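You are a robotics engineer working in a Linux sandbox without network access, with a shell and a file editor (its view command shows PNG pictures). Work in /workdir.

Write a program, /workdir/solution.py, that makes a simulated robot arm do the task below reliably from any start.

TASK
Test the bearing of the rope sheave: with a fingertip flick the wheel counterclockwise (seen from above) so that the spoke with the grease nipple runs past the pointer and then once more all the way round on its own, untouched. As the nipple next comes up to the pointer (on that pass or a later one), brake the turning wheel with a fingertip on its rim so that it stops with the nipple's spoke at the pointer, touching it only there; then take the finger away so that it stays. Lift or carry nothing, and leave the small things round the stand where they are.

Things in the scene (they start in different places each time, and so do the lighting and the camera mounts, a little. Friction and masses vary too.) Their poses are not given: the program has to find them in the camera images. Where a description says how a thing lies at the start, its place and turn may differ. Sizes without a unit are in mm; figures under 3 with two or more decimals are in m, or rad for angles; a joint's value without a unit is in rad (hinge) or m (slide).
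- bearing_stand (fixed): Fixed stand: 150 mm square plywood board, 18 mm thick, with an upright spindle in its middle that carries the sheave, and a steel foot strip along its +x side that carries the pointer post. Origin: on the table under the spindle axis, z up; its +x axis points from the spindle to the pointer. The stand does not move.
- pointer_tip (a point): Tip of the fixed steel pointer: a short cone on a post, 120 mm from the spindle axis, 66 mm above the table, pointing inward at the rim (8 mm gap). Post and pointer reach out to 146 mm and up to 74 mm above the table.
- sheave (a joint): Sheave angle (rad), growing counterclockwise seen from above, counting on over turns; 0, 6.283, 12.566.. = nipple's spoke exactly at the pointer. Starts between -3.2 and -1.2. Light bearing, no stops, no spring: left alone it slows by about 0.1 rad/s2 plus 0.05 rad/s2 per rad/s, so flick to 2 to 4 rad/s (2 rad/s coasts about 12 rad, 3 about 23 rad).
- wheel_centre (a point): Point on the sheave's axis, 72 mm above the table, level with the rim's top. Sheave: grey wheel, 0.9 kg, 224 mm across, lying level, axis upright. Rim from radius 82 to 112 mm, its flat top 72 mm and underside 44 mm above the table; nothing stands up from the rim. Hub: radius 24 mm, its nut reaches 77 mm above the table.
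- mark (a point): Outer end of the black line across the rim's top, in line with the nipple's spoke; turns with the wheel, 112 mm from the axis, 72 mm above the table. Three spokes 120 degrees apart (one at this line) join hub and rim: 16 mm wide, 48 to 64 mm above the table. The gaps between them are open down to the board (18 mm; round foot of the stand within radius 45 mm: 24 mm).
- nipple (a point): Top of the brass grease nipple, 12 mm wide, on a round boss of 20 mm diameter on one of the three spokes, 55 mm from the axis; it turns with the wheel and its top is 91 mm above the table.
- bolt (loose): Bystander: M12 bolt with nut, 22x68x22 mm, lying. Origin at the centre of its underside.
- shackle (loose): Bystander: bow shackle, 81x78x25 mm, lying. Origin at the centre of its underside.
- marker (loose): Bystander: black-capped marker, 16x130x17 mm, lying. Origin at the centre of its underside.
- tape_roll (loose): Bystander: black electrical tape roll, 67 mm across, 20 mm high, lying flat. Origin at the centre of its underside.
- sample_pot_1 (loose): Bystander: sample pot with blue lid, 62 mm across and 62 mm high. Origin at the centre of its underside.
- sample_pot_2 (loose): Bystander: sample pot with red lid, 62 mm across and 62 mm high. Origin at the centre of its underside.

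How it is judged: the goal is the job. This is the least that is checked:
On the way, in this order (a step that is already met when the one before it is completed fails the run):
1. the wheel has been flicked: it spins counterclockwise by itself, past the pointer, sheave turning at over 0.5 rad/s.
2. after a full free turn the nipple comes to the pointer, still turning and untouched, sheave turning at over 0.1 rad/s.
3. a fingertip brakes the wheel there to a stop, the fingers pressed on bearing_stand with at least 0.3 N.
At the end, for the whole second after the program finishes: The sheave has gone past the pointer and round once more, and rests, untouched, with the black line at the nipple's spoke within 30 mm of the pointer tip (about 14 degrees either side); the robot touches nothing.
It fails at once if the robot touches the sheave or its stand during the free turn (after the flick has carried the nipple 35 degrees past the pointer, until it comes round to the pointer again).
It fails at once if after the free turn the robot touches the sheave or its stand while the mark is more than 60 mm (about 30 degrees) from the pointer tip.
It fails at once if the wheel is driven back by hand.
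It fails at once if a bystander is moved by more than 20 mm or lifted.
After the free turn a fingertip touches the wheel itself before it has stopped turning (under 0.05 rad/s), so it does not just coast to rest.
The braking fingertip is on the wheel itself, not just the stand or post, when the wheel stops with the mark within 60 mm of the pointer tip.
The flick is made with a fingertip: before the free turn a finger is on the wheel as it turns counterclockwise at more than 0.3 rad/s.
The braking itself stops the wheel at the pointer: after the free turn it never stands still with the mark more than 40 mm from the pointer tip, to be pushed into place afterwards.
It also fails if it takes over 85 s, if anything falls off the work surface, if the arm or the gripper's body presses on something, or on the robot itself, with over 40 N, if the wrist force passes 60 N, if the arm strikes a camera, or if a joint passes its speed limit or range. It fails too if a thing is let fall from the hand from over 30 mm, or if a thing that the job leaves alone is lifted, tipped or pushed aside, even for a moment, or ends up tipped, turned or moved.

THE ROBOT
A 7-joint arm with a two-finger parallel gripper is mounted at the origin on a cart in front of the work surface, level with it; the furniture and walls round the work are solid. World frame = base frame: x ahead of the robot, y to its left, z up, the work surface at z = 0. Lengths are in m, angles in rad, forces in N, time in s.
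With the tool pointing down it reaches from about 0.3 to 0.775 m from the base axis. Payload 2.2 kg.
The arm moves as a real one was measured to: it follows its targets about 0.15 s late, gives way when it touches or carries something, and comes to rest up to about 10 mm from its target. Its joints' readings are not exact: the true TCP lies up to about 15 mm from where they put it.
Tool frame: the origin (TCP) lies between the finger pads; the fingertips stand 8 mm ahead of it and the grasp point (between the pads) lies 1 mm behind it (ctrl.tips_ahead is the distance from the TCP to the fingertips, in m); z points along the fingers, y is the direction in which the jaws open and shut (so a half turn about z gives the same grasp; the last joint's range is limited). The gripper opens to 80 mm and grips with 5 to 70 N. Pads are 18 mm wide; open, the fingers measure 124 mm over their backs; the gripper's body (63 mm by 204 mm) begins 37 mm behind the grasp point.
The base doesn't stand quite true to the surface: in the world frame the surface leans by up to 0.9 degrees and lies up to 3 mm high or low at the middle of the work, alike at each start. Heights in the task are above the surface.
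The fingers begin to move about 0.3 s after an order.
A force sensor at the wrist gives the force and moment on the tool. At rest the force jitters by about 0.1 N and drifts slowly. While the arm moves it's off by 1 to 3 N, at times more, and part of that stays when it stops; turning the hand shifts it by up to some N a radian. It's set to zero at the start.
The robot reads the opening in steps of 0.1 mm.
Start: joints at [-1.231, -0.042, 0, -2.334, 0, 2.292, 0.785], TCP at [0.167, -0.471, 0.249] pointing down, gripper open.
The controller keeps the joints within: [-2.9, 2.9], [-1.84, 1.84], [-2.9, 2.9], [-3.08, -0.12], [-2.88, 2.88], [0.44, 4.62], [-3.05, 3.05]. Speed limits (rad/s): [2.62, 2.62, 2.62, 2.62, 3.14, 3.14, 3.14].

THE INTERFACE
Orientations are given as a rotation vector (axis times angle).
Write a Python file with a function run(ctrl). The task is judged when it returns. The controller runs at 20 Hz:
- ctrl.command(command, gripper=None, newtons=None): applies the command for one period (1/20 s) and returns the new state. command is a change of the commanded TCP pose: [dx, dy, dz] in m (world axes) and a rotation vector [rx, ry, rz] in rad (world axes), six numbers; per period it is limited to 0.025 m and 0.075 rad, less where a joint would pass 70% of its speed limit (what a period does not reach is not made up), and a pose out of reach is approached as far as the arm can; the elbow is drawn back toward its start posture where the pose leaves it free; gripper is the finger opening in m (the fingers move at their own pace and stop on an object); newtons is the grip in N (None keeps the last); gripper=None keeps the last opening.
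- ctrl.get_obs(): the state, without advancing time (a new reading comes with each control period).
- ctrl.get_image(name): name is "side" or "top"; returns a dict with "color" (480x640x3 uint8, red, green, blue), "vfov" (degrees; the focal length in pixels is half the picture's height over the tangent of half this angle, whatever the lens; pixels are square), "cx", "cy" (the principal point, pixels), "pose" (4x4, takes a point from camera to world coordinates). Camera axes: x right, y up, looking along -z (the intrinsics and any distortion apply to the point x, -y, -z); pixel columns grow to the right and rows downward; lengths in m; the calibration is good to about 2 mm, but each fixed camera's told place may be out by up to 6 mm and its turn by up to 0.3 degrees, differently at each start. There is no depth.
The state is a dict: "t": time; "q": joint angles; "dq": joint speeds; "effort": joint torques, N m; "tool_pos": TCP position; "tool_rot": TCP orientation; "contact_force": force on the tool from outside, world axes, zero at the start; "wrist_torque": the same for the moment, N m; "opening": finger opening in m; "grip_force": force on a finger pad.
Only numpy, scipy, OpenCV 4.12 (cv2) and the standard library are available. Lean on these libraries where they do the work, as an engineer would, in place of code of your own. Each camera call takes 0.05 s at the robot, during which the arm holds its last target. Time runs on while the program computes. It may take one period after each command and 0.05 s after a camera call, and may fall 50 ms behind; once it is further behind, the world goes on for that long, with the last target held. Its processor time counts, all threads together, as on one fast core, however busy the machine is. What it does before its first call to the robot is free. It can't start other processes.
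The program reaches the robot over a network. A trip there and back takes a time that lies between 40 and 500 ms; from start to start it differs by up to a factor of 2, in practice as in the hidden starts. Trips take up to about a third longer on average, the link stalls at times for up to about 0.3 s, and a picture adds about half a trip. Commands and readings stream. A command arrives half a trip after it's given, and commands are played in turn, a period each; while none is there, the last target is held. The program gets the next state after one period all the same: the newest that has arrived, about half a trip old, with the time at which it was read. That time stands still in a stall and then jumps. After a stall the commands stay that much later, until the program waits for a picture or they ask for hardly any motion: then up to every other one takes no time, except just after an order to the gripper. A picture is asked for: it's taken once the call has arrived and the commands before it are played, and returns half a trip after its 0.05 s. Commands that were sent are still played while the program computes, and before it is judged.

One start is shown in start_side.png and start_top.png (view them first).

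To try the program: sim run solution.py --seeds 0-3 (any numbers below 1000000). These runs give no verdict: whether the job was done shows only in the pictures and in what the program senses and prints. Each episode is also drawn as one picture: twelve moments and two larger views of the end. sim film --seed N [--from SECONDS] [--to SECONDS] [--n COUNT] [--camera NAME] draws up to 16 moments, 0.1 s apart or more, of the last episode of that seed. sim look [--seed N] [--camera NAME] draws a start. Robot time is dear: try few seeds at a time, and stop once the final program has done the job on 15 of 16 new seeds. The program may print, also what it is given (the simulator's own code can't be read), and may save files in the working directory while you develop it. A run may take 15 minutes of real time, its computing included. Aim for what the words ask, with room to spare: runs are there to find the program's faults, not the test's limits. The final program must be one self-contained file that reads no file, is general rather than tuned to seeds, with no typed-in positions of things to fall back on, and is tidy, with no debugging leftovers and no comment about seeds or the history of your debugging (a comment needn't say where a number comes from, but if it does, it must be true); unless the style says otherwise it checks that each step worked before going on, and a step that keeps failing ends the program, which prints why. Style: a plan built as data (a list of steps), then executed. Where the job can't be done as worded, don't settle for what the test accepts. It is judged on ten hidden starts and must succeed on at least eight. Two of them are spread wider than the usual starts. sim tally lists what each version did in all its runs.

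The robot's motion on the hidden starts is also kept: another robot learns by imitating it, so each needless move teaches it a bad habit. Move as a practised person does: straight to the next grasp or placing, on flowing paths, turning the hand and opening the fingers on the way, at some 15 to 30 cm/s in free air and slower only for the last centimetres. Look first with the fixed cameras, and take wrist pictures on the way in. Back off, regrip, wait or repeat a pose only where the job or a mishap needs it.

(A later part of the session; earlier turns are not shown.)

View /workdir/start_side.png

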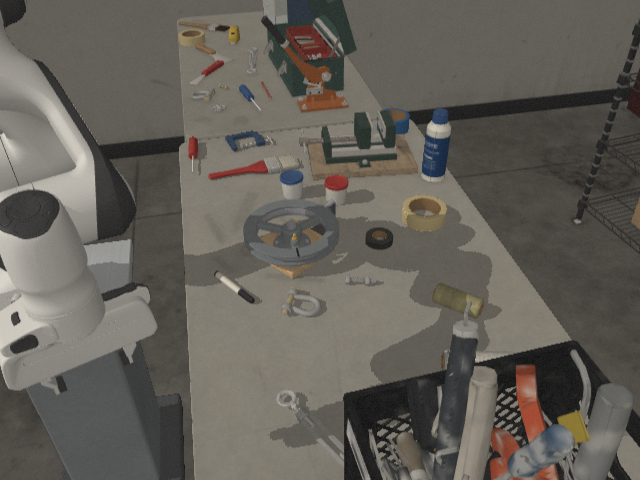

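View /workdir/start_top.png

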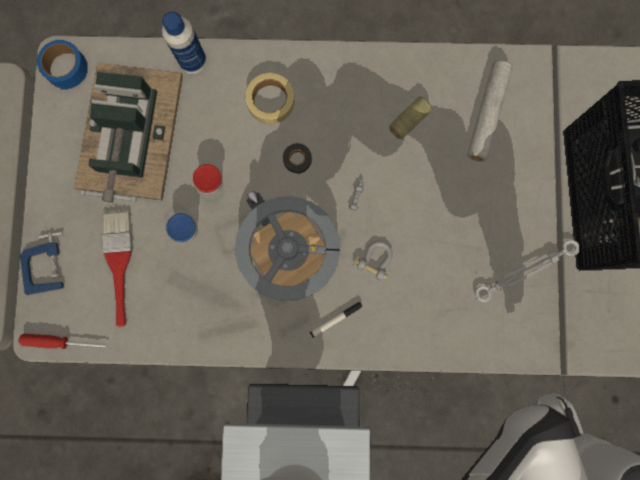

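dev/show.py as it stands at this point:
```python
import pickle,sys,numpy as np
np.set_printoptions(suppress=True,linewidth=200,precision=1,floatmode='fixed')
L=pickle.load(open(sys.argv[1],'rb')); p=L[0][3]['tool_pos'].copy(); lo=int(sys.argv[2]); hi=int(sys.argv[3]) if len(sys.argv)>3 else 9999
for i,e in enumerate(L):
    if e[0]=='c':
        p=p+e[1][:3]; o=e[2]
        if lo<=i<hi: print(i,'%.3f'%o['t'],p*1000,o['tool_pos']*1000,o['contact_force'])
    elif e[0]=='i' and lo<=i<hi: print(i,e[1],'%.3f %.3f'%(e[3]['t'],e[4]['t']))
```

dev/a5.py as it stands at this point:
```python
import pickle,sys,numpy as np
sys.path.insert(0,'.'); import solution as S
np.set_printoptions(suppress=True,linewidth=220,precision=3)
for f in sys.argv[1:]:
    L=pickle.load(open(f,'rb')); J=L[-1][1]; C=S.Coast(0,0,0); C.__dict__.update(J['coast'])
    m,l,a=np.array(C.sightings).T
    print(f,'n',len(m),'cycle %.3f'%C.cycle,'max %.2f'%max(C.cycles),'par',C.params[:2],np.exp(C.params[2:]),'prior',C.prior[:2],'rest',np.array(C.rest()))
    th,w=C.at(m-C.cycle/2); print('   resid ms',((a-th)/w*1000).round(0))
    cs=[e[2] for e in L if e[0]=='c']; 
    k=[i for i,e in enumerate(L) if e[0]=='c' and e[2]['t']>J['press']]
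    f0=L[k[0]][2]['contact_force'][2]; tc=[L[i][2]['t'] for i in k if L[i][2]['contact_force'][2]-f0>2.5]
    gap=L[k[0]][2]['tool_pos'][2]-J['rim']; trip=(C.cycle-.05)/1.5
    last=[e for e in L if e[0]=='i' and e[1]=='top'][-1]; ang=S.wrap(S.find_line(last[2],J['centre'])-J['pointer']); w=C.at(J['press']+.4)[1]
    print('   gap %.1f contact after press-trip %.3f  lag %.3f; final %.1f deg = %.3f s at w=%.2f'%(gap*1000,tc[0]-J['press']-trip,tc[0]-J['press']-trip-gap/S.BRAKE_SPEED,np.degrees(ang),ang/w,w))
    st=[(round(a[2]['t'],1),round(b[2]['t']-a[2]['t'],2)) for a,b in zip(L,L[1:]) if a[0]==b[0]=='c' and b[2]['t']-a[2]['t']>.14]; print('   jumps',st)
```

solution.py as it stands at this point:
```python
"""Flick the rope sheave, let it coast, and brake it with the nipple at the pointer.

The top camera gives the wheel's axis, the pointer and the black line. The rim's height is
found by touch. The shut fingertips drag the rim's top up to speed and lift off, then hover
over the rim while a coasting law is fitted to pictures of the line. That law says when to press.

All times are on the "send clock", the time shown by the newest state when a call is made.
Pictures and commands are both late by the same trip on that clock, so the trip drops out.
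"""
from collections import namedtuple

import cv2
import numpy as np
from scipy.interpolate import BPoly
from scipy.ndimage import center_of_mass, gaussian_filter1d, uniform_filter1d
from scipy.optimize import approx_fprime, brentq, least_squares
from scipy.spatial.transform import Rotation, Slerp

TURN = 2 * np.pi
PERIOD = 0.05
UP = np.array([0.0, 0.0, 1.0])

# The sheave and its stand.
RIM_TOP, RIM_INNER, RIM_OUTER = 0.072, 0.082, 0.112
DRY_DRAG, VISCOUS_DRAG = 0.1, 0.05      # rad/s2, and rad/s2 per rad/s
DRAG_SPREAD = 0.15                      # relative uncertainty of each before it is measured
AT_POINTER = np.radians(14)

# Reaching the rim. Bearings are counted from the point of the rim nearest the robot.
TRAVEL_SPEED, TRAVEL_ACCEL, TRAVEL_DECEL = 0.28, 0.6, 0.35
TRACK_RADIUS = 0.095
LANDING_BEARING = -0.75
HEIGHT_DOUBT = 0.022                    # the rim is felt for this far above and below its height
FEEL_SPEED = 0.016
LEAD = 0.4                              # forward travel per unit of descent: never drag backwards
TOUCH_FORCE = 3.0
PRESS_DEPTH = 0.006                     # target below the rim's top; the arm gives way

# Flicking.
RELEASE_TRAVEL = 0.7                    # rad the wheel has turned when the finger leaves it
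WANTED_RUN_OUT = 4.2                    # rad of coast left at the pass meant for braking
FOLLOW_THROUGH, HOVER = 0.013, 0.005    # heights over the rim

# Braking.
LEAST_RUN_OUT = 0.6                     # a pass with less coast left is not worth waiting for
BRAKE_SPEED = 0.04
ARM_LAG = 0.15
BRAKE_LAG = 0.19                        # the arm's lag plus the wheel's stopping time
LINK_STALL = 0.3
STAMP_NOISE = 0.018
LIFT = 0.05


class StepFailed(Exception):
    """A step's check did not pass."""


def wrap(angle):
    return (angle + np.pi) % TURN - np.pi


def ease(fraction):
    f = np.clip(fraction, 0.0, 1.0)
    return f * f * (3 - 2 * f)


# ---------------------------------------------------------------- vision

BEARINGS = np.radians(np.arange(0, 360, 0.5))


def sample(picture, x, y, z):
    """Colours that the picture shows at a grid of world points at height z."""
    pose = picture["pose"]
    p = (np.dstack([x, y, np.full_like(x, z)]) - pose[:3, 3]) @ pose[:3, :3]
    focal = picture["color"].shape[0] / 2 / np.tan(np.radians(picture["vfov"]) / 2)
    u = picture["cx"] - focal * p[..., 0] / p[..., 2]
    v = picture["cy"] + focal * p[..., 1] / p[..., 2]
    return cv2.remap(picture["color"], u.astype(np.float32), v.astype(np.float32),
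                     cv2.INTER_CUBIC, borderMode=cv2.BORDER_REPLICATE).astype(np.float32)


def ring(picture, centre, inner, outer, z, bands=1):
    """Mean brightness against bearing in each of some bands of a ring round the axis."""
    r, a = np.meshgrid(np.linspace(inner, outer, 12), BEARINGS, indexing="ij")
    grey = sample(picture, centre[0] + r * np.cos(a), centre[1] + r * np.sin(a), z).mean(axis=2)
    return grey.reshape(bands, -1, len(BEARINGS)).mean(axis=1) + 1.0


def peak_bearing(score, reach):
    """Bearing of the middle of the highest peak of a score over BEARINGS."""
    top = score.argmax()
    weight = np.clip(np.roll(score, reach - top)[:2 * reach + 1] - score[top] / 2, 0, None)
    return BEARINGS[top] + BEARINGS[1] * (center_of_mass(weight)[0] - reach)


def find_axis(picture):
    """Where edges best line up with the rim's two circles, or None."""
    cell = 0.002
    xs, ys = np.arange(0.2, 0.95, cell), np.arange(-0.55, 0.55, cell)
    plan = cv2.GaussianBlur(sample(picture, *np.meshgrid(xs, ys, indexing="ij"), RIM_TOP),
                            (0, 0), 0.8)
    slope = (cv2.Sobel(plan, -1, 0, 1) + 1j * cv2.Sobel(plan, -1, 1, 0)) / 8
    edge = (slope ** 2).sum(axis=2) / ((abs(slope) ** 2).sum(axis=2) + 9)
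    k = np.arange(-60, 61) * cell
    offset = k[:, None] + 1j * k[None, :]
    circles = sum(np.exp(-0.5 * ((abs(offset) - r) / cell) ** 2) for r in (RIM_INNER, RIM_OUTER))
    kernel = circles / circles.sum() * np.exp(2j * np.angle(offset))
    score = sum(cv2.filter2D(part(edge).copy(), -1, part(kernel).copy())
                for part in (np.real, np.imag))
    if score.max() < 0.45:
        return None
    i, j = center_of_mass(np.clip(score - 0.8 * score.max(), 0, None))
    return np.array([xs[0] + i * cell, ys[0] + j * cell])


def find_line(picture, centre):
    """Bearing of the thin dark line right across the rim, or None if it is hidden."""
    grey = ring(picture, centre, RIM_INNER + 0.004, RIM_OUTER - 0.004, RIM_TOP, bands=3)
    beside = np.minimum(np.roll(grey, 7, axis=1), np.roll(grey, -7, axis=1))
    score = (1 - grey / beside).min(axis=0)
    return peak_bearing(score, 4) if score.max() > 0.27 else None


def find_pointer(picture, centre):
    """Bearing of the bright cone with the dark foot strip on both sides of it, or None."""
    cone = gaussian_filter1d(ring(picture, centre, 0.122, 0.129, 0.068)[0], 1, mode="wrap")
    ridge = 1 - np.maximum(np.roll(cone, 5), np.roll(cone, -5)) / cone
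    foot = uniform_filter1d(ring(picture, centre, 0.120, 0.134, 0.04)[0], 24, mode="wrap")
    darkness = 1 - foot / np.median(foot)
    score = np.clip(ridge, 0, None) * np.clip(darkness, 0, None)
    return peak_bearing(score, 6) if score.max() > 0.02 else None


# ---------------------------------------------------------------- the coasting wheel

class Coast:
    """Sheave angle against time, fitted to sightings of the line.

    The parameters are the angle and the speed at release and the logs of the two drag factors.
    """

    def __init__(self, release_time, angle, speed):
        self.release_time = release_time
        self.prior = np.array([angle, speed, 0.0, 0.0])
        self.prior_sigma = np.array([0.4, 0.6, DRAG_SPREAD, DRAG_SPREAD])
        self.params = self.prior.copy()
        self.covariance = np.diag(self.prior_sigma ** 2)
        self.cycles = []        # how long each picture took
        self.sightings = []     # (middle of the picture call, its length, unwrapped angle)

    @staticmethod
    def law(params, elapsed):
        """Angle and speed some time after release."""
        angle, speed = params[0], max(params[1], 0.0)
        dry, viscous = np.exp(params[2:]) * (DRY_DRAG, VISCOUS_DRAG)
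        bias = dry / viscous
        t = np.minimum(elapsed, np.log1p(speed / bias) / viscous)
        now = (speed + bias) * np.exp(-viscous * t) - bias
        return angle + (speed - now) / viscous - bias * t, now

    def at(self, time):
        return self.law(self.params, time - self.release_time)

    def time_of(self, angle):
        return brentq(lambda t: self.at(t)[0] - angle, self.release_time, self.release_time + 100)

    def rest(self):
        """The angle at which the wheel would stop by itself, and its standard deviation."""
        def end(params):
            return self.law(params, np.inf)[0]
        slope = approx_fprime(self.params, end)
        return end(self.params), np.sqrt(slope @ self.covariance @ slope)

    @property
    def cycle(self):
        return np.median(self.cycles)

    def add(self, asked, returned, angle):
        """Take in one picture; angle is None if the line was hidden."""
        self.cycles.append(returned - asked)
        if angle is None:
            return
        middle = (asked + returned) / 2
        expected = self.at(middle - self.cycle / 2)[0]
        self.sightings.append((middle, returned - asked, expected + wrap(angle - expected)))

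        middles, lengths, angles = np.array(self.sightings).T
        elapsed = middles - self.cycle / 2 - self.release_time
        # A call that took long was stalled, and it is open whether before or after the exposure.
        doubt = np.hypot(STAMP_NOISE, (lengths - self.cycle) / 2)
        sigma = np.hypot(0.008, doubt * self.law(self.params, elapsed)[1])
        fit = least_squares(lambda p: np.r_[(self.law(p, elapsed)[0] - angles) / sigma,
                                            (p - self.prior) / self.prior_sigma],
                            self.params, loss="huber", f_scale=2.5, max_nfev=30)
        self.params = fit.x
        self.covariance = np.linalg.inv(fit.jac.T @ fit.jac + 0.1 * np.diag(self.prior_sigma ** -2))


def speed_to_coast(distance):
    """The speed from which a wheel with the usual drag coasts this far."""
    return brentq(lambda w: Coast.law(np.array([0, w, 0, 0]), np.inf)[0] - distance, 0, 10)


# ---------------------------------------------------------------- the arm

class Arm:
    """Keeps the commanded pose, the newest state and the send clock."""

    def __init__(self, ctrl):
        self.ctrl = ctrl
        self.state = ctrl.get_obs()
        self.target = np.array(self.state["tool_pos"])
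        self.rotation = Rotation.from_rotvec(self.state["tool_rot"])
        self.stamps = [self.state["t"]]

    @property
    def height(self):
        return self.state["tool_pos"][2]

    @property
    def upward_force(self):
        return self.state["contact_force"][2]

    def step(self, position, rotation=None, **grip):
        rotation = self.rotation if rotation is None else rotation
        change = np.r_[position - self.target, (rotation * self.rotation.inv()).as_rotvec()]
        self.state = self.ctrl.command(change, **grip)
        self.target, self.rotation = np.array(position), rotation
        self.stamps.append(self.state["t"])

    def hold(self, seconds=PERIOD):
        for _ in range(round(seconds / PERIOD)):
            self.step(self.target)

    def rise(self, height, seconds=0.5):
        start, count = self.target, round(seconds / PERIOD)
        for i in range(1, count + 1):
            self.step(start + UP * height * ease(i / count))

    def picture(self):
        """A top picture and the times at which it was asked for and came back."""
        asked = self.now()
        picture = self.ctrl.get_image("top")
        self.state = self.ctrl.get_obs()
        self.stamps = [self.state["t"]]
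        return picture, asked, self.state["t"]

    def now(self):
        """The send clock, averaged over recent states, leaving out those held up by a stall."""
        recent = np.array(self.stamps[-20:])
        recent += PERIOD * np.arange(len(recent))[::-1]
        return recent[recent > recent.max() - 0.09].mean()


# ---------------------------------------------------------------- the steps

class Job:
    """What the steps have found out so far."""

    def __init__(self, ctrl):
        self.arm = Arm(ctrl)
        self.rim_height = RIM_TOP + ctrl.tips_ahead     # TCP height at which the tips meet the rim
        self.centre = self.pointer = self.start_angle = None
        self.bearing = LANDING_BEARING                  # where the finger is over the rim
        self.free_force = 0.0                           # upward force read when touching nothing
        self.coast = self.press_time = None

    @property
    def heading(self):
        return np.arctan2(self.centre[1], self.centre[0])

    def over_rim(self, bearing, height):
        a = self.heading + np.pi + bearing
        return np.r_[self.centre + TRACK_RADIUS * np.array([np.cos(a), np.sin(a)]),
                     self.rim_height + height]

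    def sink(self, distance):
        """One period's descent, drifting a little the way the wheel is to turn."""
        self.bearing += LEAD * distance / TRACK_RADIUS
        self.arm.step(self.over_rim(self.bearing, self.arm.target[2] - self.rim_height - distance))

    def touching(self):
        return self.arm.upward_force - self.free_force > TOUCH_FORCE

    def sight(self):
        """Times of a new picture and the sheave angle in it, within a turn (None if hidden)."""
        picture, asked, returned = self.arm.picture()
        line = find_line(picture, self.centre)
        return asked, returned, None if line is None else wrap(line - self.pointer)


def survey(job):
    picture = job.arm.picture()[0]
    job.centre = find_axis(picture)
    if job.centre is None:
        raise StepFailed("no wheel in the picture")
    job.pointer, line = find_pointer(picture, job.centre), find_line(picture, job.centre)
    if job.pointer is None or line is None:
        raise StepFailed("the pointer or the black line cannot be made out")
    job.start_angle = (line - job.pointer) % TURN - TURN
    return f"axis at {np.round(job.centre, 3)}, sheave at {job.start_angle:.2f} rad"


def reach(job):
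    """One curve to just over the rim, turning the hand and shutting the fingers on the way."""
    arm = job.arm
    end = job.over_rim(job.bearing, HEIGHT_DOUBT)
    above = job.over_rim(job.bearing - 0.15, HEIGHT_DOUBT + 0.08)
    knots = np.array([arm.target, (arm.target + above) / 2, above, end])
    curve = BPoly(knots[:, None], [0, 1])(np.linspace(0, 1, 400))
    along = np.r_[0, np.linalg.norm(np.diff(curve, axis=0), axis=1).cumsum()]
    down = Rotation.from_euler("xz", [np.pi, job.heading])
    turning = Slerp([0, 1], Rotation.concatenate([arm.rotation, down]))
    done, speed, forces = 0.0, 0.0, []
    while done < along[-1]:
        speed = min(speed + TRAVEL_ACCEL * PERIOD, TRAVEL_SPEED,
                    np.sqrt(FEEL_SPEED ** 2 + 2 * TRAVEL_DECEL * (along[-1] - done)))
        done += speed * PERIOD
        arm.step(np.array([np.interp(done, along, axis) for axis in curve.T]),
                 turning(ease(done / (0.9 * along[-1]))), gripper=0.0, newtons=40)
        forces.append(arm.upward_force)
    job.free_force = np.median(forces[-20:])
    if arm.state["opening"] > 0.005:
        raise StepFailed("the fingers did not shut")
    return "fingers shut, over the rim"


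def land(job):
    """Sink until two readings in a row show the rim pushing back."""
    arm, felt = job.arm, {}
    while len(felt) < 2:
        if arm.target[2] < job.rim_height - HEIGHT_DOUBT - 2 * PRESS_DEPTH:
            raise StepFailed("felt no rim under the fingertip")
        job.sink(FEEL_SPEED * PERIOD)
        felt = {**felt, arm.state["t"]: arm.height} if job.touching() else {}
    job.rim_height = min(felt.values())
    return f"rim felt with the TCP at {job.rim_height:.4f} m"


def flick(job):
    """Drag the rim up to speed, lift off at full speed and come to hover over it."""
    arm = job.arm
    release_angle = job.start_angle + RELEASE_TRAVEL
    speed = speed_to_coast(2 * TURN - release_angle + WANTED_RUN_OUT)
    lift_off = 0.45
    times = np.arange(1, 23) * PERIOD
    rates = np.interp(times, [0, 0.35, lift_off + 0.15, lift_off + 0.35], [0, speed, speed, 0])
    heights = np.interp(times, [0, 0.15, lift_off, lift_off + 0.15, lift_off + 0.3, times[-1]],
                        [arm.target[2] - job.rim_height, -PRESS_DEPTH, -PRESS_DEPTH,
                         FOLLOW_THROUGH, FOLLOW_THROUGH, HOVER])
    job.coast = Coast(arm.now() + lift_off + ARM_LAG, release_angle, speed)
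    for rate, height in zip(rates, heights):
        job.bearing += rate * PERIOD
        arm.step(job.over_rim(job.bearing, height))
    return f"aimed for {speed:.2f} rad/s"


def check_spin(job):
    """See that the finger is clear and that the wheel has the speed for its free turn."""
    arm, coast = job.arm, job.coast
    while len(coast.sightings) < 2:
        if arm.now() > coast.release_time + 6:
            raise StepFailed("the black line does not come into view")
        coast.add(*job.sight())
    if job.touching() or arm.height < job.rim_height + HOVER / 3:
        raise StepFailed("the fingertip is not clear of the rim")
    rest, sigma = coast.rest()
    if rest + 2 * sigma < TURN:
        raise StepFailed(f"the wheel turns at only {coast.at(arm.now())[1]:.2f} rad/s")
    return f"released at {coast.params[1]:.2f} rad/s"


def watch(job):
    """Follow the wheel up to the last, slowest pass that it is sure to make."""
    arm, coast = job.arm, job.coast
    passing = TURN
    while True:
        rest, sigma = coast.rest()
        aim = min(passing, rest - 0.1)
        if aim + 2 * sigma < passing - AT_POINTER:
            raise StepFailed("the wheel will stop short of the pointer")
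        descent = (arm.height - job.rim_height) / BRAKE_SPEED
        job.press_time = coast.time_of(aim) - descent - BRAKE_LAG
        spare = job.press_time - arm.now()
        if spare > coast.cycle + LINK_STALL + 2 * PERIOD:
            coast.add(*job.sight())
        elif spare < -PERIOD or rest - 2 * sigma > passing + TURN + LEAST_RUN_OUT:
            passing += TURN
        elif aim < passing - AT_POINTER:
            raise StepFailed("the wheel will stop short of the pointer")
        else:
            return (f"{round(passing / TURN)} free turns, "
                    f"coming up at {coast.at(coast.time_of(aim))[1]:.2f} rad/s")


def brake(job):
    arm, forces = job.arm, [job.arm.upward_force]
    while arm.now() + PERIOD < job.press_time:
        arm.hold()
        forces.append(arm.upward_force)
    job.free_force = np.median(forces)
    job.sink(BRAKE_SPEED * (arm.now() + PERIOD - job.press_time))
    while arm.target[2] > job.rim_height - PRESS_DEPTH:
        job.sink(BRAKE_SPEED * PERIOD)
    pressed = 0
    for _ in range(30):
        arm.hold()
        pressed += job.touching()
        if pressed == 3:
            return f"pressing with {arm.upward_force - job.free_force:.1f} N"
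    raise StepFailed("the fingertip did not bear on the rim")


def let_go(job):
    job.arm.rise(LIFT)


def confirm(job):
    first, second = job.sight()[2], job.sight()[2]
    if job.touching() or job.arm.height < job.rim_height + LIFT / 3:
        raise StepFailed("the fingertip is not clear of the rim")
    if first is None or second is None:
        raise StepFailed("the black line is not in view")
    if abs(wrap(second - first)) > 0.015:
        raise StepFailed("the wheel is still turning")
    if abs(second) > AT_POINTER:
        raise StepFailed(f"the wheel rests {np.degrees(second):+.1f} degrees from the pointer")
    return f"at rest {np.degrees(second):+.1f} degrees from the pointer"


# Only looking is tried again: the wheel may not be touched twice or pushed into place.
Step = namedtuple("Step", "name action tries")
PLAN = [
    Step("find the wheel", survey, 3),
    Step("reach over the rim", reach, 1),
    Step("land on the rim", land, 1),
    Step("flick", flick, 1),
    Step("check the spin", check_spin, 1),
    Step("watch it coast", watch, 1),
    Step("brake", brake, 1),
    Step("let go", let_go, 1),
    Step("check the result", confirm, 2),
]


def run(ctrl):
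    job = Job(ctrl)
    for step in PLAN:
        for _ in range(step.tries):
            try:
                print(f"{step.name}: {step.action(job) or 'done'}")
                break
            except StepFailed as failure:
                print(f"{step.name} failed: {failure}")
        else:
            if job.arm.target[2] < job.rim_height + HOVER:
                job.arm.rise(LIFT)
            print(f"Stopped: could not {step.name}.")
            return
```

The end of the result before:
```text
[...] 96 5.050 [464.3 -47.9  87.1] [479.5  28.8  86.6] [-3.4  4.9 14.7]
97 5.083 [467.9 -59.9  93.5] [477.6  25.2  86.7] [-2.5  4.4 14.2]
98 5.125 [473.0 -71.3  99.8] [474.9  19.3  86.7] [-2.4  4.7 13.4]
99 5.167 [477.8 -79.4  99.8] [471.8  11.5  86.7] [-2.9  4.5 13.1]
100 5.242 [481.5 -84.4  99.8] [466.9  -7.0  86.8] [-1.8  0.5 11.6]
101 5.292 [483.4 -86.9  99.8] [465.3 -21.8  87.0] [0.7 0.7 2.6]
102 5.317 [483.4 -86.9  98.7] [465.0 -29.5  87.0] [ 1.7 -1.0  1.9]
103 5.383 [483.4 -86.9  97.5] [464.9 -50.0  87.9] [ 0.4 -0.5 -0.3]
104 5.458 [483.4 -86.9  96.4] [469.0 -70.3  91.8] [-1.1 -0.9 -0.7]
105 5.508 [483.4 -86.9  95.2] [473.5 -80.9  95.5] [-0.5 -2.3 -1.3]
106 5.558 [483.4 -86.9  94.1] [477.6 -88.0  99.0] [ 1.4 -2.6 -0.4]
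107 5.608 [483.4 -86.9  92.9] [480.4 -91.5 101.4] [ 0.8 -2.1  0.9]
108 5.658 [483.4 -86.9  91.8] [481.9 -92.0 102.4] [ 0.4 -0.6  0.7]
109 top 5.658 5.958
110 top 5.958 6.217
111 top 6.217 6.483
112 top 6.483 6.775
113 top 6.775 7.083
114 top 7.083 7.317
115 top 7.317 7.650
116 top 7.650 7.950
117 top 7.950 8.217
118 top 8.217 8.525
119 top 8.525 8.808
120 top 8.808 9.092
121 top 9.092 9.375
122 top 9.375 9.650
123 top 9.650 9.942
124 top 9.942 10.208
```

```bash
cd /workdir; python3 - <<'E'
s=open('solution.py').read()
def rep(a,b):
    global s
    assert s.count(a)==1,a
    s=s.replace(a,b)
rep('''RELEASE_TRAVEL = 0.7                    # rad the wheel has turned when the finger leaves it
WANTED_RUN_OUT = 4.2                    # rad of coast left at the pass meant for braking
FOLLOW_THROUGH, HOVER = 0.013, 0.005    # heights over the rim
''','''FLICK_SPEED = 2.65                      # rad/s
WHIP = 1.22                             # the arm overshoots the stroke's speed by this factor
RELEASE_TRAVEL = 0.6                    # rad the wheel has turned when the finger leaves it
ARM_LAG = 0.15
FOLLOW_THROUGH, HOVER = 0.012, 0.004    # heights over the rim
''')
rep('''BRAKE_SPEED = 0.04
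ARM_LAG = 0.15
BRAKE_LAG = 0.19                        # the arm's lag plus the wheel's stopping time
''','''PRESS_TIME = 0.1                        # the target drops in this time; the arm smooths it
BRAKE_LAG = 0.35                        # from the start of that drop until the rim is held
BRAKE_CARRY = 0.03                      # rad the finger then goes along with the rim
''')
rep('''def speed_to_coast(distance):
    """The speed from which a wheel with the usual drag coasts this far."""
    return brentq(lambda w: Coast.law(np.array([0, w, 0, 0]), np.inf)[0] - distance, 0, 10)


''','')
rep('''    release_angle = job.start_angle + RELEASE_TRAVEL
    speed = speed_to_coast(2 * TURN - release_angle + WANTED_RUN_OUT)
    lift_off = 0.45
''','''    speed, lift_off = FLICK_SPEED / WHIP, 0.45
''')
rep("release_angle, speed)\n    for","job.start_angle + RELEASE_TRAVEL, FLICK_SPEED)\n    for")
rep('''    return f"aimed for {speed:.2f} rad/s"\n''','')
rep('''        aim = min(passing, rest - 0.1)''','''        aim = min(passing - BRAKE_CARRY, rest - 0.1)''')
rep('''        descent = (arm.height - job.rim_height) / BRAKE_SPEED
        job.press_time = coast.time_of(aim) - descent - BRAKE_LAG''','''        job.press_time = coast.time_of(aim) - BRAKE_LAG''')
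rep('''    job.sink(BRAKE_SPEED * (arm.now() + PERIOD - job.press_time))
    while arm.target[2] > job.rim_height - PRESS_DEPTH:
        job.sink(BRAKE_SPEED * PERIOD)
''','''    elapsed = arm.now() - job.press_time + PERIOD * np.arange(1, PRESS_TIME / PERIOD + 2)
    depths = (HOVER + PRESS_DEPTH) * np.clip(elapsed / PRESS_TIME, 0, 1)
    for drop in np.diff(depths, prepend=0):
        job.sink(drop)
''')
rep('''(f"{round(passing / TURN)} free turns, "
                    f"coming up at {coast.at(coast.time_of(aim))[1]:.2f} rad/s")''','''(f"ends free turn {round(passing / TURN)} "
                    f"at {coast.at(coast.time_of(aim))[1]:.2f} rad/s")''')
rep("LANDING_BEARING = -0.75","LANDING_BEARING = -0.65")
open('solution.py','w').write(s)
s=open('dev/a5.py').read().replace("-gap/S.BRAKE_SPEED",""); open('dev/a5.py','w').write(s)
E
cat > dev/a6.py <<'E'
import pickle,sys,numpy as np,cv2
sys.path.insert(0,'.'); import solution as S
from scipy.spatial.transform import Rotation as Rot
np.set_printoptions(suppress=True,linewidth=220,precision=1)
out=[]
for f in sys.argv[1:]:
    L=pickle.load(open(f,'rb')); I=[e for e in L if e[0]=='i' and e[1]=='top']; c=S.find_axis(I[0][2]); e=I[6]; o=e[4]
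    z=Rot.from_rotvec(o['tool_rot']).apply([0,0,1]); p=o['tool_pos']-z*.285
    k=np.arange(-70,71)*.001; X,Y=np.meshgrid(k,k,indexing='ij'); P=S.sample(e[2],p[0]+X,p[1]+Y,p[2]); g=P.mean(2)
    m=(g<(np.median(g[55:85,55:85])*1.5)).astype('uint8'); m=cv2.morphologyEx(m,cv2.MORPH_OPEN,np.ones((9,9),'uint8')); n,lab=cv2.connectedComponents(m); m=lab==lab[70,70]
    d=np.array([X[m].mean(),Y[m].mean()]); tip=o['tool_pos'][:2]+d
    print(f,'cap offset',d*1000,'radius of cap %.1f'%np.sqrt(m.sum()/np.pi),'tip radius read %.1f seen %.1f'%(np.linalg.norm(o['tool_pos'][:2]-c)*1e3,np.linalg.norm(tip-c)*1e3))
E
python3 dev/a6.py dev/logs/*; cat solution.py dev/wrap.py > dev/try.py; sim run dev/try.py --seeds 12-15; python3 dev/a5.py dev/logs/00[5678]*;python3 dev/a6.py dev/logs/00[5678]*
```

```text
dev/logs/000_4994.pkl cap offset [-3.4  6.5] radius of cap 33.4 tip radius read 99.6 seen 98.9
dev/logs/001_4431.pkl cap offset [3.8 0.2] radius of cap 33.3 tip radius read 100.2 seen 97.5
dev/logs/002_2798.pkl cap offset [ 7.3 -1.7] radius of cap 33.9 tip radius read 98.3 seen 92.0
dev/logs/003_7182.pkl cap offset [-5.4  2.3] radius of cap 33.0 tip radius read 98.5 seen 101.6
dev/logs/004_0291.pkl cap offset [ 2.2 -4.1] radius of cap 32.0 tip radius read 98.3 seen 99.3
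seed 12: ran (15.22 s, 0.06 s of it while the program computed)
  peaks (forces smoothed over 0.04 s; joint_speed as a share of its limit): {'wrist_N': 16.8, 'joint_speed': 0.22}
  printed:
    find the wheel: axis at [ 0.628 -0.   ], sheave at -2.50 rad
    reach over the rim: fingers shut, over the rim
    land on the rim: rim felt with the TCP at 0.0872 m
    flick: done
    check the spin: released at 2.61 rad/s
    watch it coast: ends free turn 2 at 1.64 rad/s
    brake: pressing with 6.9 N
    let go: done
    check the result: at rest +2.4 degrees from the pointer
    log /workdir/dev/logs/005_6699.pkl
seed 13: ran (18.97 s, 0.07 s of it while the program computed)
  peaks (forces smoothed over 0.04 s; joint_speed as a share of its limit): {'wrist_N': 14.9, 'joint_speed': 0.25}
  printed:
    find the wheel: axis at [0.611 0.124], sheave at -3.06 rad
    reach over the rim: fingers shut, over the rim
    land on the rim: rim felt with the TCP at 0.0870 m
    flick: done
    check the spin: released at 2.91 rad/s
    watch it coast: ends free turn 3 at 1.24 rad/s
    brake: pressing with 5.4 N
    let go: done
    check the result: at rest -4.9 degrees from the pointer
    log /workdir/dev/logs/007_5451.pkl
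seed 14: ran (15.1 s, 0.07 s of it while the program computed)
  peaks (forces smoothed over 0.04 s; joint_speed as a share of its limit): {'wrist_N': 19.6, 'joint_speed': 0.24}
  printed:
    find the wheel: axis at [0.482 0.001], sheave at -1.91 rad
    reach over the rim: fingers shut, over the rim
    land on the rim: rim felt with the TCP at 0.0864 m
    flick: done
    check the spin: released at 2.52 rad/s
    watch it coast: ends free turn 2 at 1.42 rad/s
    brake: pressing with 8.1 N
    let go: done
    check the result: at rest +3.0 degrees from the pointer
    log /workdir/dev/logs/006_9614.pkl
seed 15: ran (13.24 s, 0.07 s of it while the program computed)
  peaks (forces smoothed over 0.04 s; joint_speed as a share of its limit): {'wrist_N': 15.87, 'joint_speed': 0.24}
  printed:
    find the wheel: axis at [0.627 0.079], sheave at -2.06 rad
    reach over the rim: fingers shut, over the rim
    land on the rim: rim felt with the TCP at 0.0871 m
    flick: done
    check the spin failed: the black line does not come into view
    Stopped: could not check the spin.
    log /workdir/dev/logs/008_6618.pkl
seed 12 drawn, picture: /workdir/pics/film_11_12.png
seed 13 drawn, picture: /workdir/pics/film_11_13.png
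seed 14 drawn, picture: /workdir/pics/film_11_14.png
seed 15 drawn, picture: /workdir/pics/film_11_15.png
4 run
dev/logs/005_6699.pkl n 9 cycle 0.383 max 0.53 par [-2.223  2.89 ] [0.9   0.886] prior [-1.9   2.65] rest [22.441  1.548]
   resid ms [ 46.  -3.  32. -10. -37. -15.   3.   5.  15.]
   gap 5.6 contact after press-trip 0.369  lag 0.369; final 2.4 deg = 0.026 s at w=1.63
   jumps [(2.7, 0.18)]
dev/logs/006_9614.pkl n 11 cycle 0.325 max 0.38 par [-1.422  2.644] [0.877 0.873] prior [-1.309  2.65 ] rest [20.492  0.768]
   resid ms [ 22.  -0.  -7.  -7.  20. -11.  11.   1. -12.   8.   2.]
   gap 5.3 contact after press-trip 0.343  lag 0.343; final 3.0 deg = 0.038 s at w=1.42
   jumps []
dev/logs/007_5451.pkl n 18 cycle 0.317 max 0.39 par [-2.46   2.973] [0.841 0.807] prior [-2.456  2.65 ] rest [25.432  0.65 ]
   resid ms [ 18.  11.  24. -15. -19.  -1.  -9.   7.   5. -14. -14.   5.  -2.  25.   6.   2.  -1. -59.]
   gap 5.3 contact after press-trip 0.441  lag 0.441; final -4.9 deg = -0.069 s at w=1.23
   jumps []
dev/logs/005_6699.pkl cap offset [-1.8  3.4] radius of cap 32.7 tip radius read 99.1 seen 98.8
dev/logs/006_9614.pkl cap offset [-0.3  6.2] radius of cap 32.7 tip radius read 98.3 seen 95.2
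dev/logs/007_5451.pkl cap offset [2.6 1.5] radius of cap 33.0 tip radius read 99.1 seen 96.2
dev/logs/008_6618.pkl cap offset [-0.8  2.4] radius of cap 33.2 tip radius read 99.2 seen 98.3
Traceback (most recent call last):
  File "/workdir/dev/a5.py", line 6, in <module>
    m,l,a=np.array(C.sightings).T
    ^^^^^
ValueError: not enough values to unpack (expected 3, got 0)
```

```bash
cd /workdir; python3 - <<'E'
import pickle,sys,numpy as np,cv2
sys.path.insert(0,'.'); import solution as S
L=pickle.load(open('dev/logs/008_6618.pkl','rb')); I=[e for e in L if e[0]=='i']; c=L[-1][1]['centre']; out=[]
for e in I[:18]:
    k=np.arange(170,-170,-1.1)*.001; X,Y=np.meshgrid(k,k,indexing='ij'); out.append(S.sample(e[2],c[0]+X,c[1]+Y,.072)[...,::-1])
    grey = S.ring(e[2], c, .086,.108,.072, bands=3); beside = np.minimum(np.roll(grey, 7, axis=1), np.roll(grey, -7, axis=1)); print(e[3]['t'],(1 - grey / beside).min(axis=0).max())
cv2.imwrite('dev/m.png',np.vstack([np.hstack(out[i:i+6]) for i in range(0,len(out)-5,6)]))
E
python3 dev/show.py dev/logs/008* 70 125
```

View /workdir/dev/m.png

```text
0.0 0.3621772
6.1667 0.1786508
6.5667 0.17518795
7.0333 0.17633927
7.3667 0.20073801
7.6917 0.04571426
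8.0167 0.039159477
8.3417 0.043021023
8.6667 0.20884699
9.05 0.22727275
9.5083 0.2317344
9.8417 0.2438662
10.175 0.23946786
10.4917 0.04567069
10.85 0.04389316
11.1583 0.039159656
11.5 0.037178278
70 3.817 [544.0 124.6  96.4] [538.5 125.7 106.9] [-0.7  0.6 -0.4]
71 3.875 [543.9 124.3  95.6] [538.9 125.0 105.1] [-0.5  0.1 -0.4]
72 3.908 [543.7 124.1  94.8] [538.9 124.6 104.2] [-0.4  0.2 -0.1]
73 3.958 [543.6 123.8  94.0] [539.0 124.1 103.2] [-0.6 -0.2  0.2]
74 4.017 [543.4 123.5  93.2] [539.1 123.8 102.4] [-0.7 -0.1  0.5]
75 4.075 [543.3 123.2  92.4] [539.2 123.5 101.7] [-0.5  0.2 -0.1]
76 4.125 [543.1 122.9  91.6] [539.3 123.2 101.2] [-0.6 -0.2  0.4]
77 4.175 [543.0 122.6  90.8] [539.3 122.9 100.6] [-0.5  0.0  0.1]
78 4.217 [542.8 122.4  90.0] [539.4 122.6 100.0] [-0.7  0.1 -0.2]
79 4.258 [542.7 122.1  89.2] [539.4 122.3  99.4] [-0.4  0.1 -0.1]
80 4.308 [542.6 121.8  88.4] [539.5 121.9  98.6] [-0.5 -0.4  0.1]
81 4.358 [542.4 121.5  87.6] [539.5 121.5  97.7] [-0.4 -0.5  0.2]
82 4.417 [542.3 121.2  86.8] [539.6 121.1  96.7] [-0.2 -0.5  0.3]
83 4.467 [542.1 120.9  86.0] [539.6 120.7  95.8] [-0.3 -0.1  0.4]
84 4.475 [542.0 120.6  85.2] [539.6 120.6  95.6] [-0.3 -0.2  0.2]
85 4.517 [541.8 120.3  84.4] [539.6 120.3  94.9] [-0.8 -0.3  0.2]
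86 4.608 [541.7 120.1  83.6] [539.7 119.7  93.4] [-0.5  0.1  0.2]
87 4.675 [541.6 119.8  82.8] [539.7 119.4  92.3] [-0.4 -0.3  0.4]
88 4.708 [541.4 119.5  82.0] [539.7 119.2  91.8] [-0.2  0.3 -0.0]
89 4.758 [541.3 119.2  81.2] [539.7 119.0  91.0] [0.1 0.2 0.1]
90 4.800 [541.2 118.9  80.4] [539.7 118.8  90.3] [0.3 0.3 0.0]
91 4.875 [541.0 118.6  79.6] [539.5 118.5  89.1] [ 0.4 -0.1  0.4]
92 4.925 [540.9 118.3  78.8] [539.4 118.3  88.3] [ 0.4 -0.1 -0.3]
93 4.967 [540.8 118.0  78.0] [539.3 118.1  87.6] [ 0.1 -0.5  0.1]
94 5.000 [540.6 117.7  77.2] [539.2 117.9  87.1] [-3.0 -0.3  9.7]
95 5.075 [540.5 117.4  76.4] [539.4 118.5  87.1] [-1.5  0.5  5.6]
96 5.108 [539.9 116.1  78.0] [539.5 118.7  87.1] [-2.3  0.5  6.9]
97 5.150 [538.8 113.4  79.5] [539.5 118.9  87.0] [-3.2  0.8  9.3]
98 5.167 [537.3 109.2  81.1] [539.5 119.0  87.0] [-3.0  0.8 10.4]
99 5.275 [535.6 103.6  81.1] [539.7 119.4  86.9] [-4.1  0.9 12.7]
100 5.325 [534.0  96.4  81.1] [539.7 119.4  86.9] [-4.6  1.1 13.6]
101 5.358 [532.8  87.6  81.1] [539.7 119.4  86.9] [-4.7  1.2 14.1]
102 5.425 [532.4  77.3  81.1] [539.7 119.4  86.9] [-5.0  1.4 15.3]
103 5.467 [533.1  67.0  81.1] [539.7 119.3  86.9] [-5.3  1.7 15.7]
104 5.508 [535.0  56.9  81.1] [539.7 119.2  86.9] [-5.0  2.0 14.5]
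105 5.567 [537.9  47.0  87.1] [539.4 118.4  87.0] [-4.6  3.2 12.7]
106 5.625 [541.9  37.5  93.1] [538.6 116.4  87.0] [-4.7  3.9 10.8]
107 5.675 [546.9  28.5  99.1] [537.5 113.1  87.0] [-5.0  3.6 11.8]
108 5.725 [551.3  22.1  99.1] [536.0 108.3  87.0] [-5.5  3.7 12.3]
109 5.767 [554.5  18.0  99.1] [534.7 102.8  87.0] [-6.3  3.4 12.3]
110 5.817 [556.2  16.1  99.1] [533.1  94.5  87.1] [-6.3  3.1 12.6]
111 5.875 [556.2  16.1  97.9] [531.9  82.4  87.1] [-5.6  2.9  9.9]
112 5.917 [556.2  16.1  96.8] [531.8  72.4  87.2] [-6.5  0.9  9.1]
113 5.975 [556.2  16.1  95.7] [533.2  57.6  87.5] [-1.2  0.4  0.1]
114 6.025 [556.2  16.1  94.5] [535.8  44.8  88.1] [-1.5  1.0 -0.9]
115 6.067 [556.2  16.1  93.4] [538.9  34.9  89.7] [-1.4  0.1 -1.1]
116 6.117 [556.2  16.1  92.2] [543.9  24.7  92.7] [-1.5 -1.2  0.1]
117 6.167 [556.2  16.1  91.1] [548.8  17.0  95.9] [ 0.3 -2.5  1.4]
118 top 6.167 6.567
119 top 6.567 7.033
120 top 7.033 7.367
121 top 7.367 7.692
122 top 7.692 8.017
123 top 8.017 8.342
124 top 8.342 8.667
[ WARN:0@0.382] global loadsave.cpp:1063 imwrite_ Unsupported depth image for selected encoder is fallbacked to CV_8U.
```

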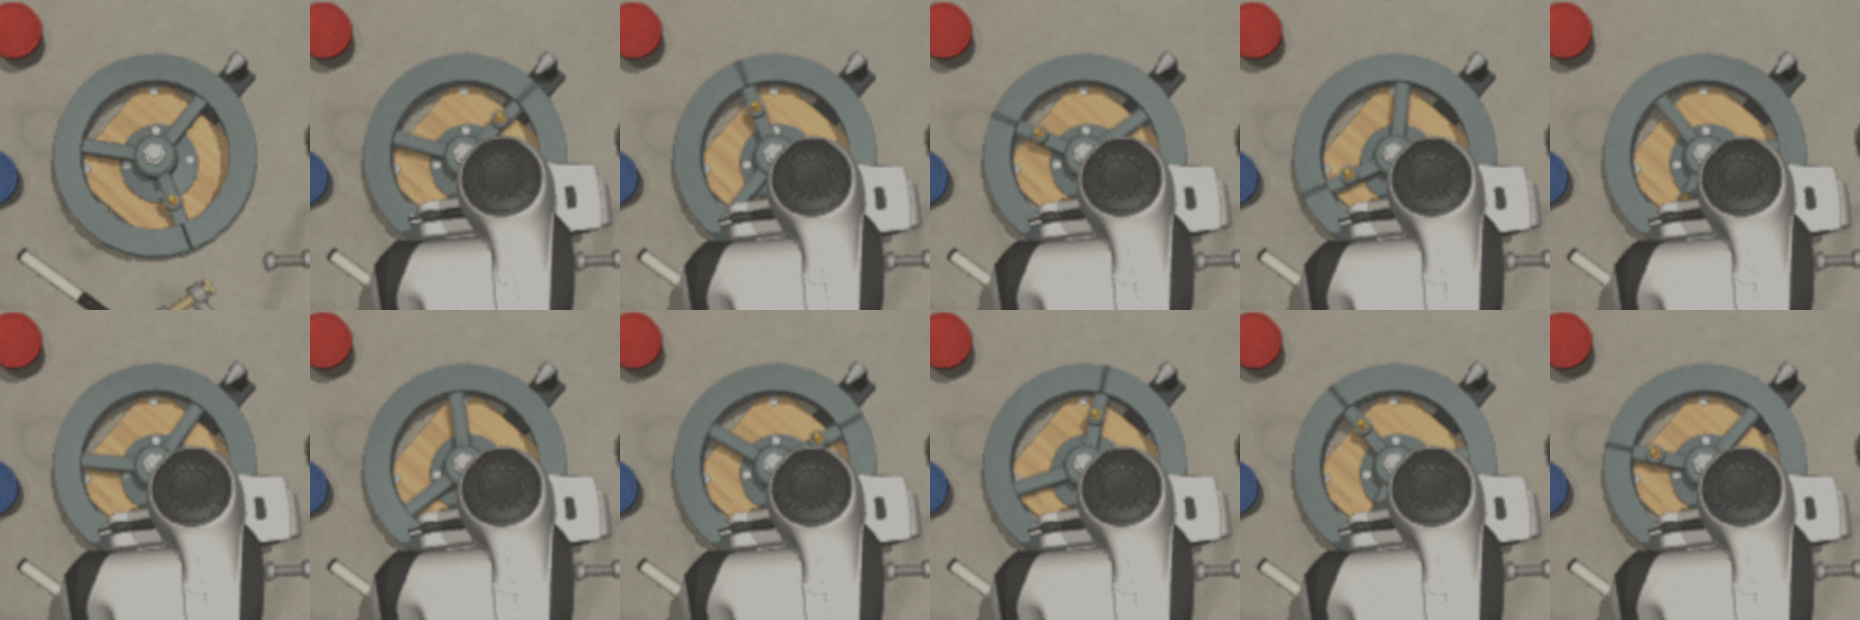

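```bash
cd /workdir; cat > dev/a7.py <<'E'
import pickle,sys,numpy as np,cv2,glob
sys.path.insert(0,'.'); import solution as S
np.set_printoptions(suppress=True,linewidth=220,precision=3)
G=[]
for f in sorted(glob.glob('dev/logs/*')):
    L=pickle.load(open(f,'rb')); I=[e for e in L if e[0]=='i' and e[1]=='top']; c=S.find_axis(I[0][2])
    G+=[(f,S.ring(e[2], c, .086,.108,.072, bands=4)) for e in I]
for sm,k in [(1,7),(5,9),(7,10),(7,12),(9,12)]:
  for sym in (0,1):
    T=[];F=[]
    for f,g in G:
        g=S.uniform_filter1d(g,sm,axis=1,mode='wrap'); l,r=np.roll(g,k,1),np.roll(g,-k,1)
        s=(1-g/np.minimum(l,r)).min(0)
        if sym: s=s*(np.ptp(np.r_[l,r],axis=0)<.45*np.r_[l,r].mean(0))
        i=s.argmax(); T.append(s[i]); F.append(np.roll(s,-i)[12:-12].max())
    T=np.sort(T); print(sm,k,sym,'false max %.3f'%max(F),T[(T>.03)&(T<.2)][:40])
E
python3 dev/a7.py; python3 dev/show.py dev/logs/007* 112
```

```text
1 7 0 false max 0.248 [0.031 0.034 0.036 0.039 0.04  0.041 0.042 0.049 0.051 0.051 0.055 0.055 0.055 0.058 0.059 0.06  0.061 0.061 0.062 0.065 0.067 0.068 0.068 0.068 0.072 0.072 0.073 0.079 0.114 0.169 0.173 0.173 0.18  0.184 0.196]
1 7 1 false max 0.248 [0.114 0.169 0.173 0.18  0.184 0.196]
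5 9 0 false max 0.275 [0.03  0.034 0.037 0.037 0.037 0.039 0.04  0.043 0.043 0.05  0.05  0.052 0.052 0.052 0.052 0.053 0.054 0.054 0.054 0.056 0.056 0.056 0.056 0.058 0.058 0.059 0.06  0.06  0.062 0.066 0.066 0.066 0.068 0.073 0.078 0.078
 0.09  0.092 0.102 0.124]
5 9 1 false max 0.275 [0.138 0.175 0.185 0.191 0.195]
7 10 0 false max 0.274 [0.031 0.033 0.035 0.059 0.06  0.063 0.063 0.066 0.067 0.068 0.069 0.069 0.069 0.069 0.07  0.071 0.072 0.073 0.073 0.074 0.075 0.076 0.076 0.077 0.079 0.081 0.081 0.083 0.084 0.087 0.088 0.088 0.092 0.096 0.097 0.098
 0.105 0.132 0.172 0.178]
7 10 1 false max 0.274 [0.068 0.069 0.072 0.083 0.086 0.132 0.172 0.178 0.181 0.186 0.187 0.197 0.198]
7 12 0 false max 0.295 [0.031 0.033 0.044 0.046 0.046 0.046 0.05  0.05  0.051 0.053 0.053 0.053 0.054 0.055 0.055 0.055 0.057 0.057 0.058 0.06  0.061 0.066 0.07  0.071 0.072 0.097 0.102 0.109 0.116 0.117 0.118 0.122 0.122 0.123 0.123 0.123
 0.126 0.131 0.131 0.132]
7 12 1 false max 0.295 [0.031 0.031 0.032 0.032 0.033 0.033 0.033 0.034 0.035 0.036 0.036 0.037 0.038 0.04  0.04  0.04  0.041 0.041 0.044 0.048 0.051 0.052 0.053 0.055 0.061 0.07  0.131 0.132 0.175 0.183 0.186 0.188 0.193 0.199]
9 12 0 false max 0.279 [0.032 0.032 0.033 0.034 0.034 0.035 0.035 0.035 0.036 0.04  0.042 0.043 0.047 0.05  0.05  0.051 0.052 0.053 0.055 0.056 0.064 0.064 0.066 0.078 0.081 0.082 0.092 0.097 0.101 0.105 0.108 0.11  0.12  0.123 0.123 0.123
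 0.123 0.124 0.124 0.126]
9 12 1 false max 0.279 [0.031 0.033 0.033 0.033 0.033 0.034 0.034 0.034 0.035 0.035 0.036 0.036 0.037 0.037 0.038 0.039 0.04  0.04  0.041 0.043 0.047 0.064 0.066 0.078 0.081 0.081 0.082 0.092 0.097 0.14  0.164 0.168 0.171 0.172 0.176 0.179
 0.181 0.191 0.192]
112 5.908 [544.3  56.6  96.7] [521.8  86.2  87.8] [-1.6 -0.5  1.3]
113 5.958 [544.3  56.6  95.5] [526.2  74.3  89.4] [ 0.5 -1.0  0.2]
114 6.008 [544.3  56.6  94.4] [531.8  64.4  92.3] [ 0.4 -0.7  0.7]
115 6.042 [544.3  56.6  93.2] [535.5  59.1  94.4] [ 1.7 -1.7  1.4]
116 6.092 [544.3  56.6  92.1] [540.2  53.6  97.2] [ 1.9 -1.6  0.8]
117 6.167 [544.3  56.6  91.0] [543.8  50.8  99.5] [ 1.7 -1.0  0.9]
118 top 6.167 6.492
119 top 6.492 6.783
120 top 6.783 7.133
121 top 7.133 7.442
122 top 7.442 7.742
123 top 7.742 8.058
124 top 8.058 8.317
125 top 8.317 8.650
126 top 8.650 8.950
127 top 8.950 9.250
128 top 9.250 9.550
129 top 9.550 9.867
130 top 9.867 10.183
131 top 10.183 10.483
132 top 10.483 10.817
133 top 10.817 11.158
134 top 11.158 11.475
135 top 11.475 11.817
136 top 11.817 12.125
137 top 12.125 12.442
138 top 12.442 12.742
139 top 12.742 13.092
140 top 13.092 13.425
141 top 13.425 13.817
142 top 13.817 14.125
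143 top 14.125 14.442
144 top 14.442 14.792
145 top 14.792 15.075
146 15.125 [544.3  56.6  91.0] [540.6  54.5  92.3] [ 0.6 -0.2 -0.2]
147 15.175 [544.3  56.6  91.0] [540.6  54.5  92.3] [ 0.4 -0.3 -0.0]
148 15.225 [544.3  56.6  91.0] [540.6  54.5  92.3] [ 0.6 -0.2  0.0]
149 15.275 [544.3  56.6  91.0] [540.6  54.6  92.3] [ 0.5 -0.2 -0.1]
150 15.308 [544.3  56.6  91.0] [540.6  54.5  92.3] [ 0.5 -0.3 -0.1]
151 15.375 [544.3  56.6  91.0] [540.6  54.5  92.3] [ 0.6 -0.2 -0.1]
152 15.425 [544.3  56.6  91.0] [540.6  54.6  92.3] [ 0.6 -0.3 -0.1]
153 15.458 [544.3  56.6  91.0] [540.6  54.6  92.3] [ 0.6 -0.3 -0.2]
154 15.517 [544.3  56.6  91.0] [540.6  54.6  92.3] [ 0.5 -0.1  0.0]
155 15.567 [544.3  56.6  91.0] [540.6  54.6  92.3] [ 0.5 -0.5 -0.2]
156 15.617 [544.3  56.6  91.0] [540.6  54.7  92.3] [ 0.5 -0.4 -0.1]
157 15.667 [544.3  56.6  91.0] [540.6  54.7  92.3] [ 0.6 -0.4 -0.2]
158 15.717 [544.9  56.0  88.8] [540.6  54.7  92.2] [ 0.5 -0.2 -0.3]
159 15.775 [546.4  54.6  83.8] [540.5  54.7  92.2] [ 0.6 -0.4 -0.0]
160 15.825 [547.2  53.8  81.0] [540.5  54.7  92.2] [ 0.5 -0.3  0.0]
161 15.850 [547.2  53.8  81.0] [540.5  54.7  92.2] [ 0.5 -0.4 -0.3]
162 15.925 [547.2  53.8  81.0] [540.5  54.7  92.1] [ 0.5 -0.4 -0.2]
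163 15.975 [547.2  53.8  81.0] [540.5  54.7  92.1] [ 0.4 -0.1 -0.0]
164 16.025 [547.2  53.8  81.0] [540.4  54.6  91.9] [0.6 0.4 0.9]
165 16.067 [547.2  53.8  81.0] [540.2  54.1  91.1] [0.7 0.0 1.0]
166 16.100 [547.2  53.8  81.0] [540.1  53.5  89.9] [ 0.8 -0.1  1.0]
167 16.150 [547.2  53.8  81.0] [539.9  52.4  87.7] [ 1.4 -0.9  0.1]
168 16.192 [547.2  53.8  81.0] [541.3  51.1  87.6] [ 1.8 -0.7  0.7]
169 16.283 [547.2  53.8  81.0] [542.8  49.5  87.4] [-0.0 -2.2  1.7]
170 16.317 [547.2  53.8  81.0] [543.0  49.4  87.4] [ 0.2 -1.0  4.1]
171 16.367 [547.2  53.8  81.0] [543.1  49.4  87.4] [-1.0 -2.3  6.4]
172 16.433 [547.2  53.8  81.0] [543.1  49.4  87.4] [-1.3 -2.6  5.3]
173 16.475 [547.2  53.8  82.4] [543.1  49.4  87.4] [-1.3 -2.3  5.6]
174 16.517 [547.2  53.8  86.2] [543.1  49.4  87.3] [-1.3 -2.3  5.9]
175 16.567 [547.2  53.8  91.8] [543.1  49.4  87.3] [-1.5 -2.3  6.5]
176 16.617 [547.2  53.8  98.6] [543.1  49.3  87.3] [-1.4 -2.3  6.4]
177 16.658 [547.2  53.8 106.0] [543.1  49.3  87.3] [-1.5 -2.3  6.5]
178 16.733 [547.2  53.8 113.4] [543.2  49.3  87.4] [-1.4 -2.5  6.0]
179 16.767 [547.2  53.8 120.2] [543.2  49.3  87.4] [-1.6 -2.7  5.2]
180 16.817 [547.2  53.8 125.8] [543.4  49.3  87.5] [-0.9 -2.1  1.7]
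181 16.875 [547.2  53.8 129.6] [544.2  49.8  88.1] [ 0.2 -0.5 -0.8]
182 16.908 [547.2  53.8 131.0] [545.3  50.5  89.0] [ 1.2 -0.7  0.3]
183 top 16.908 17.250
184 top 17.250 17.575
```

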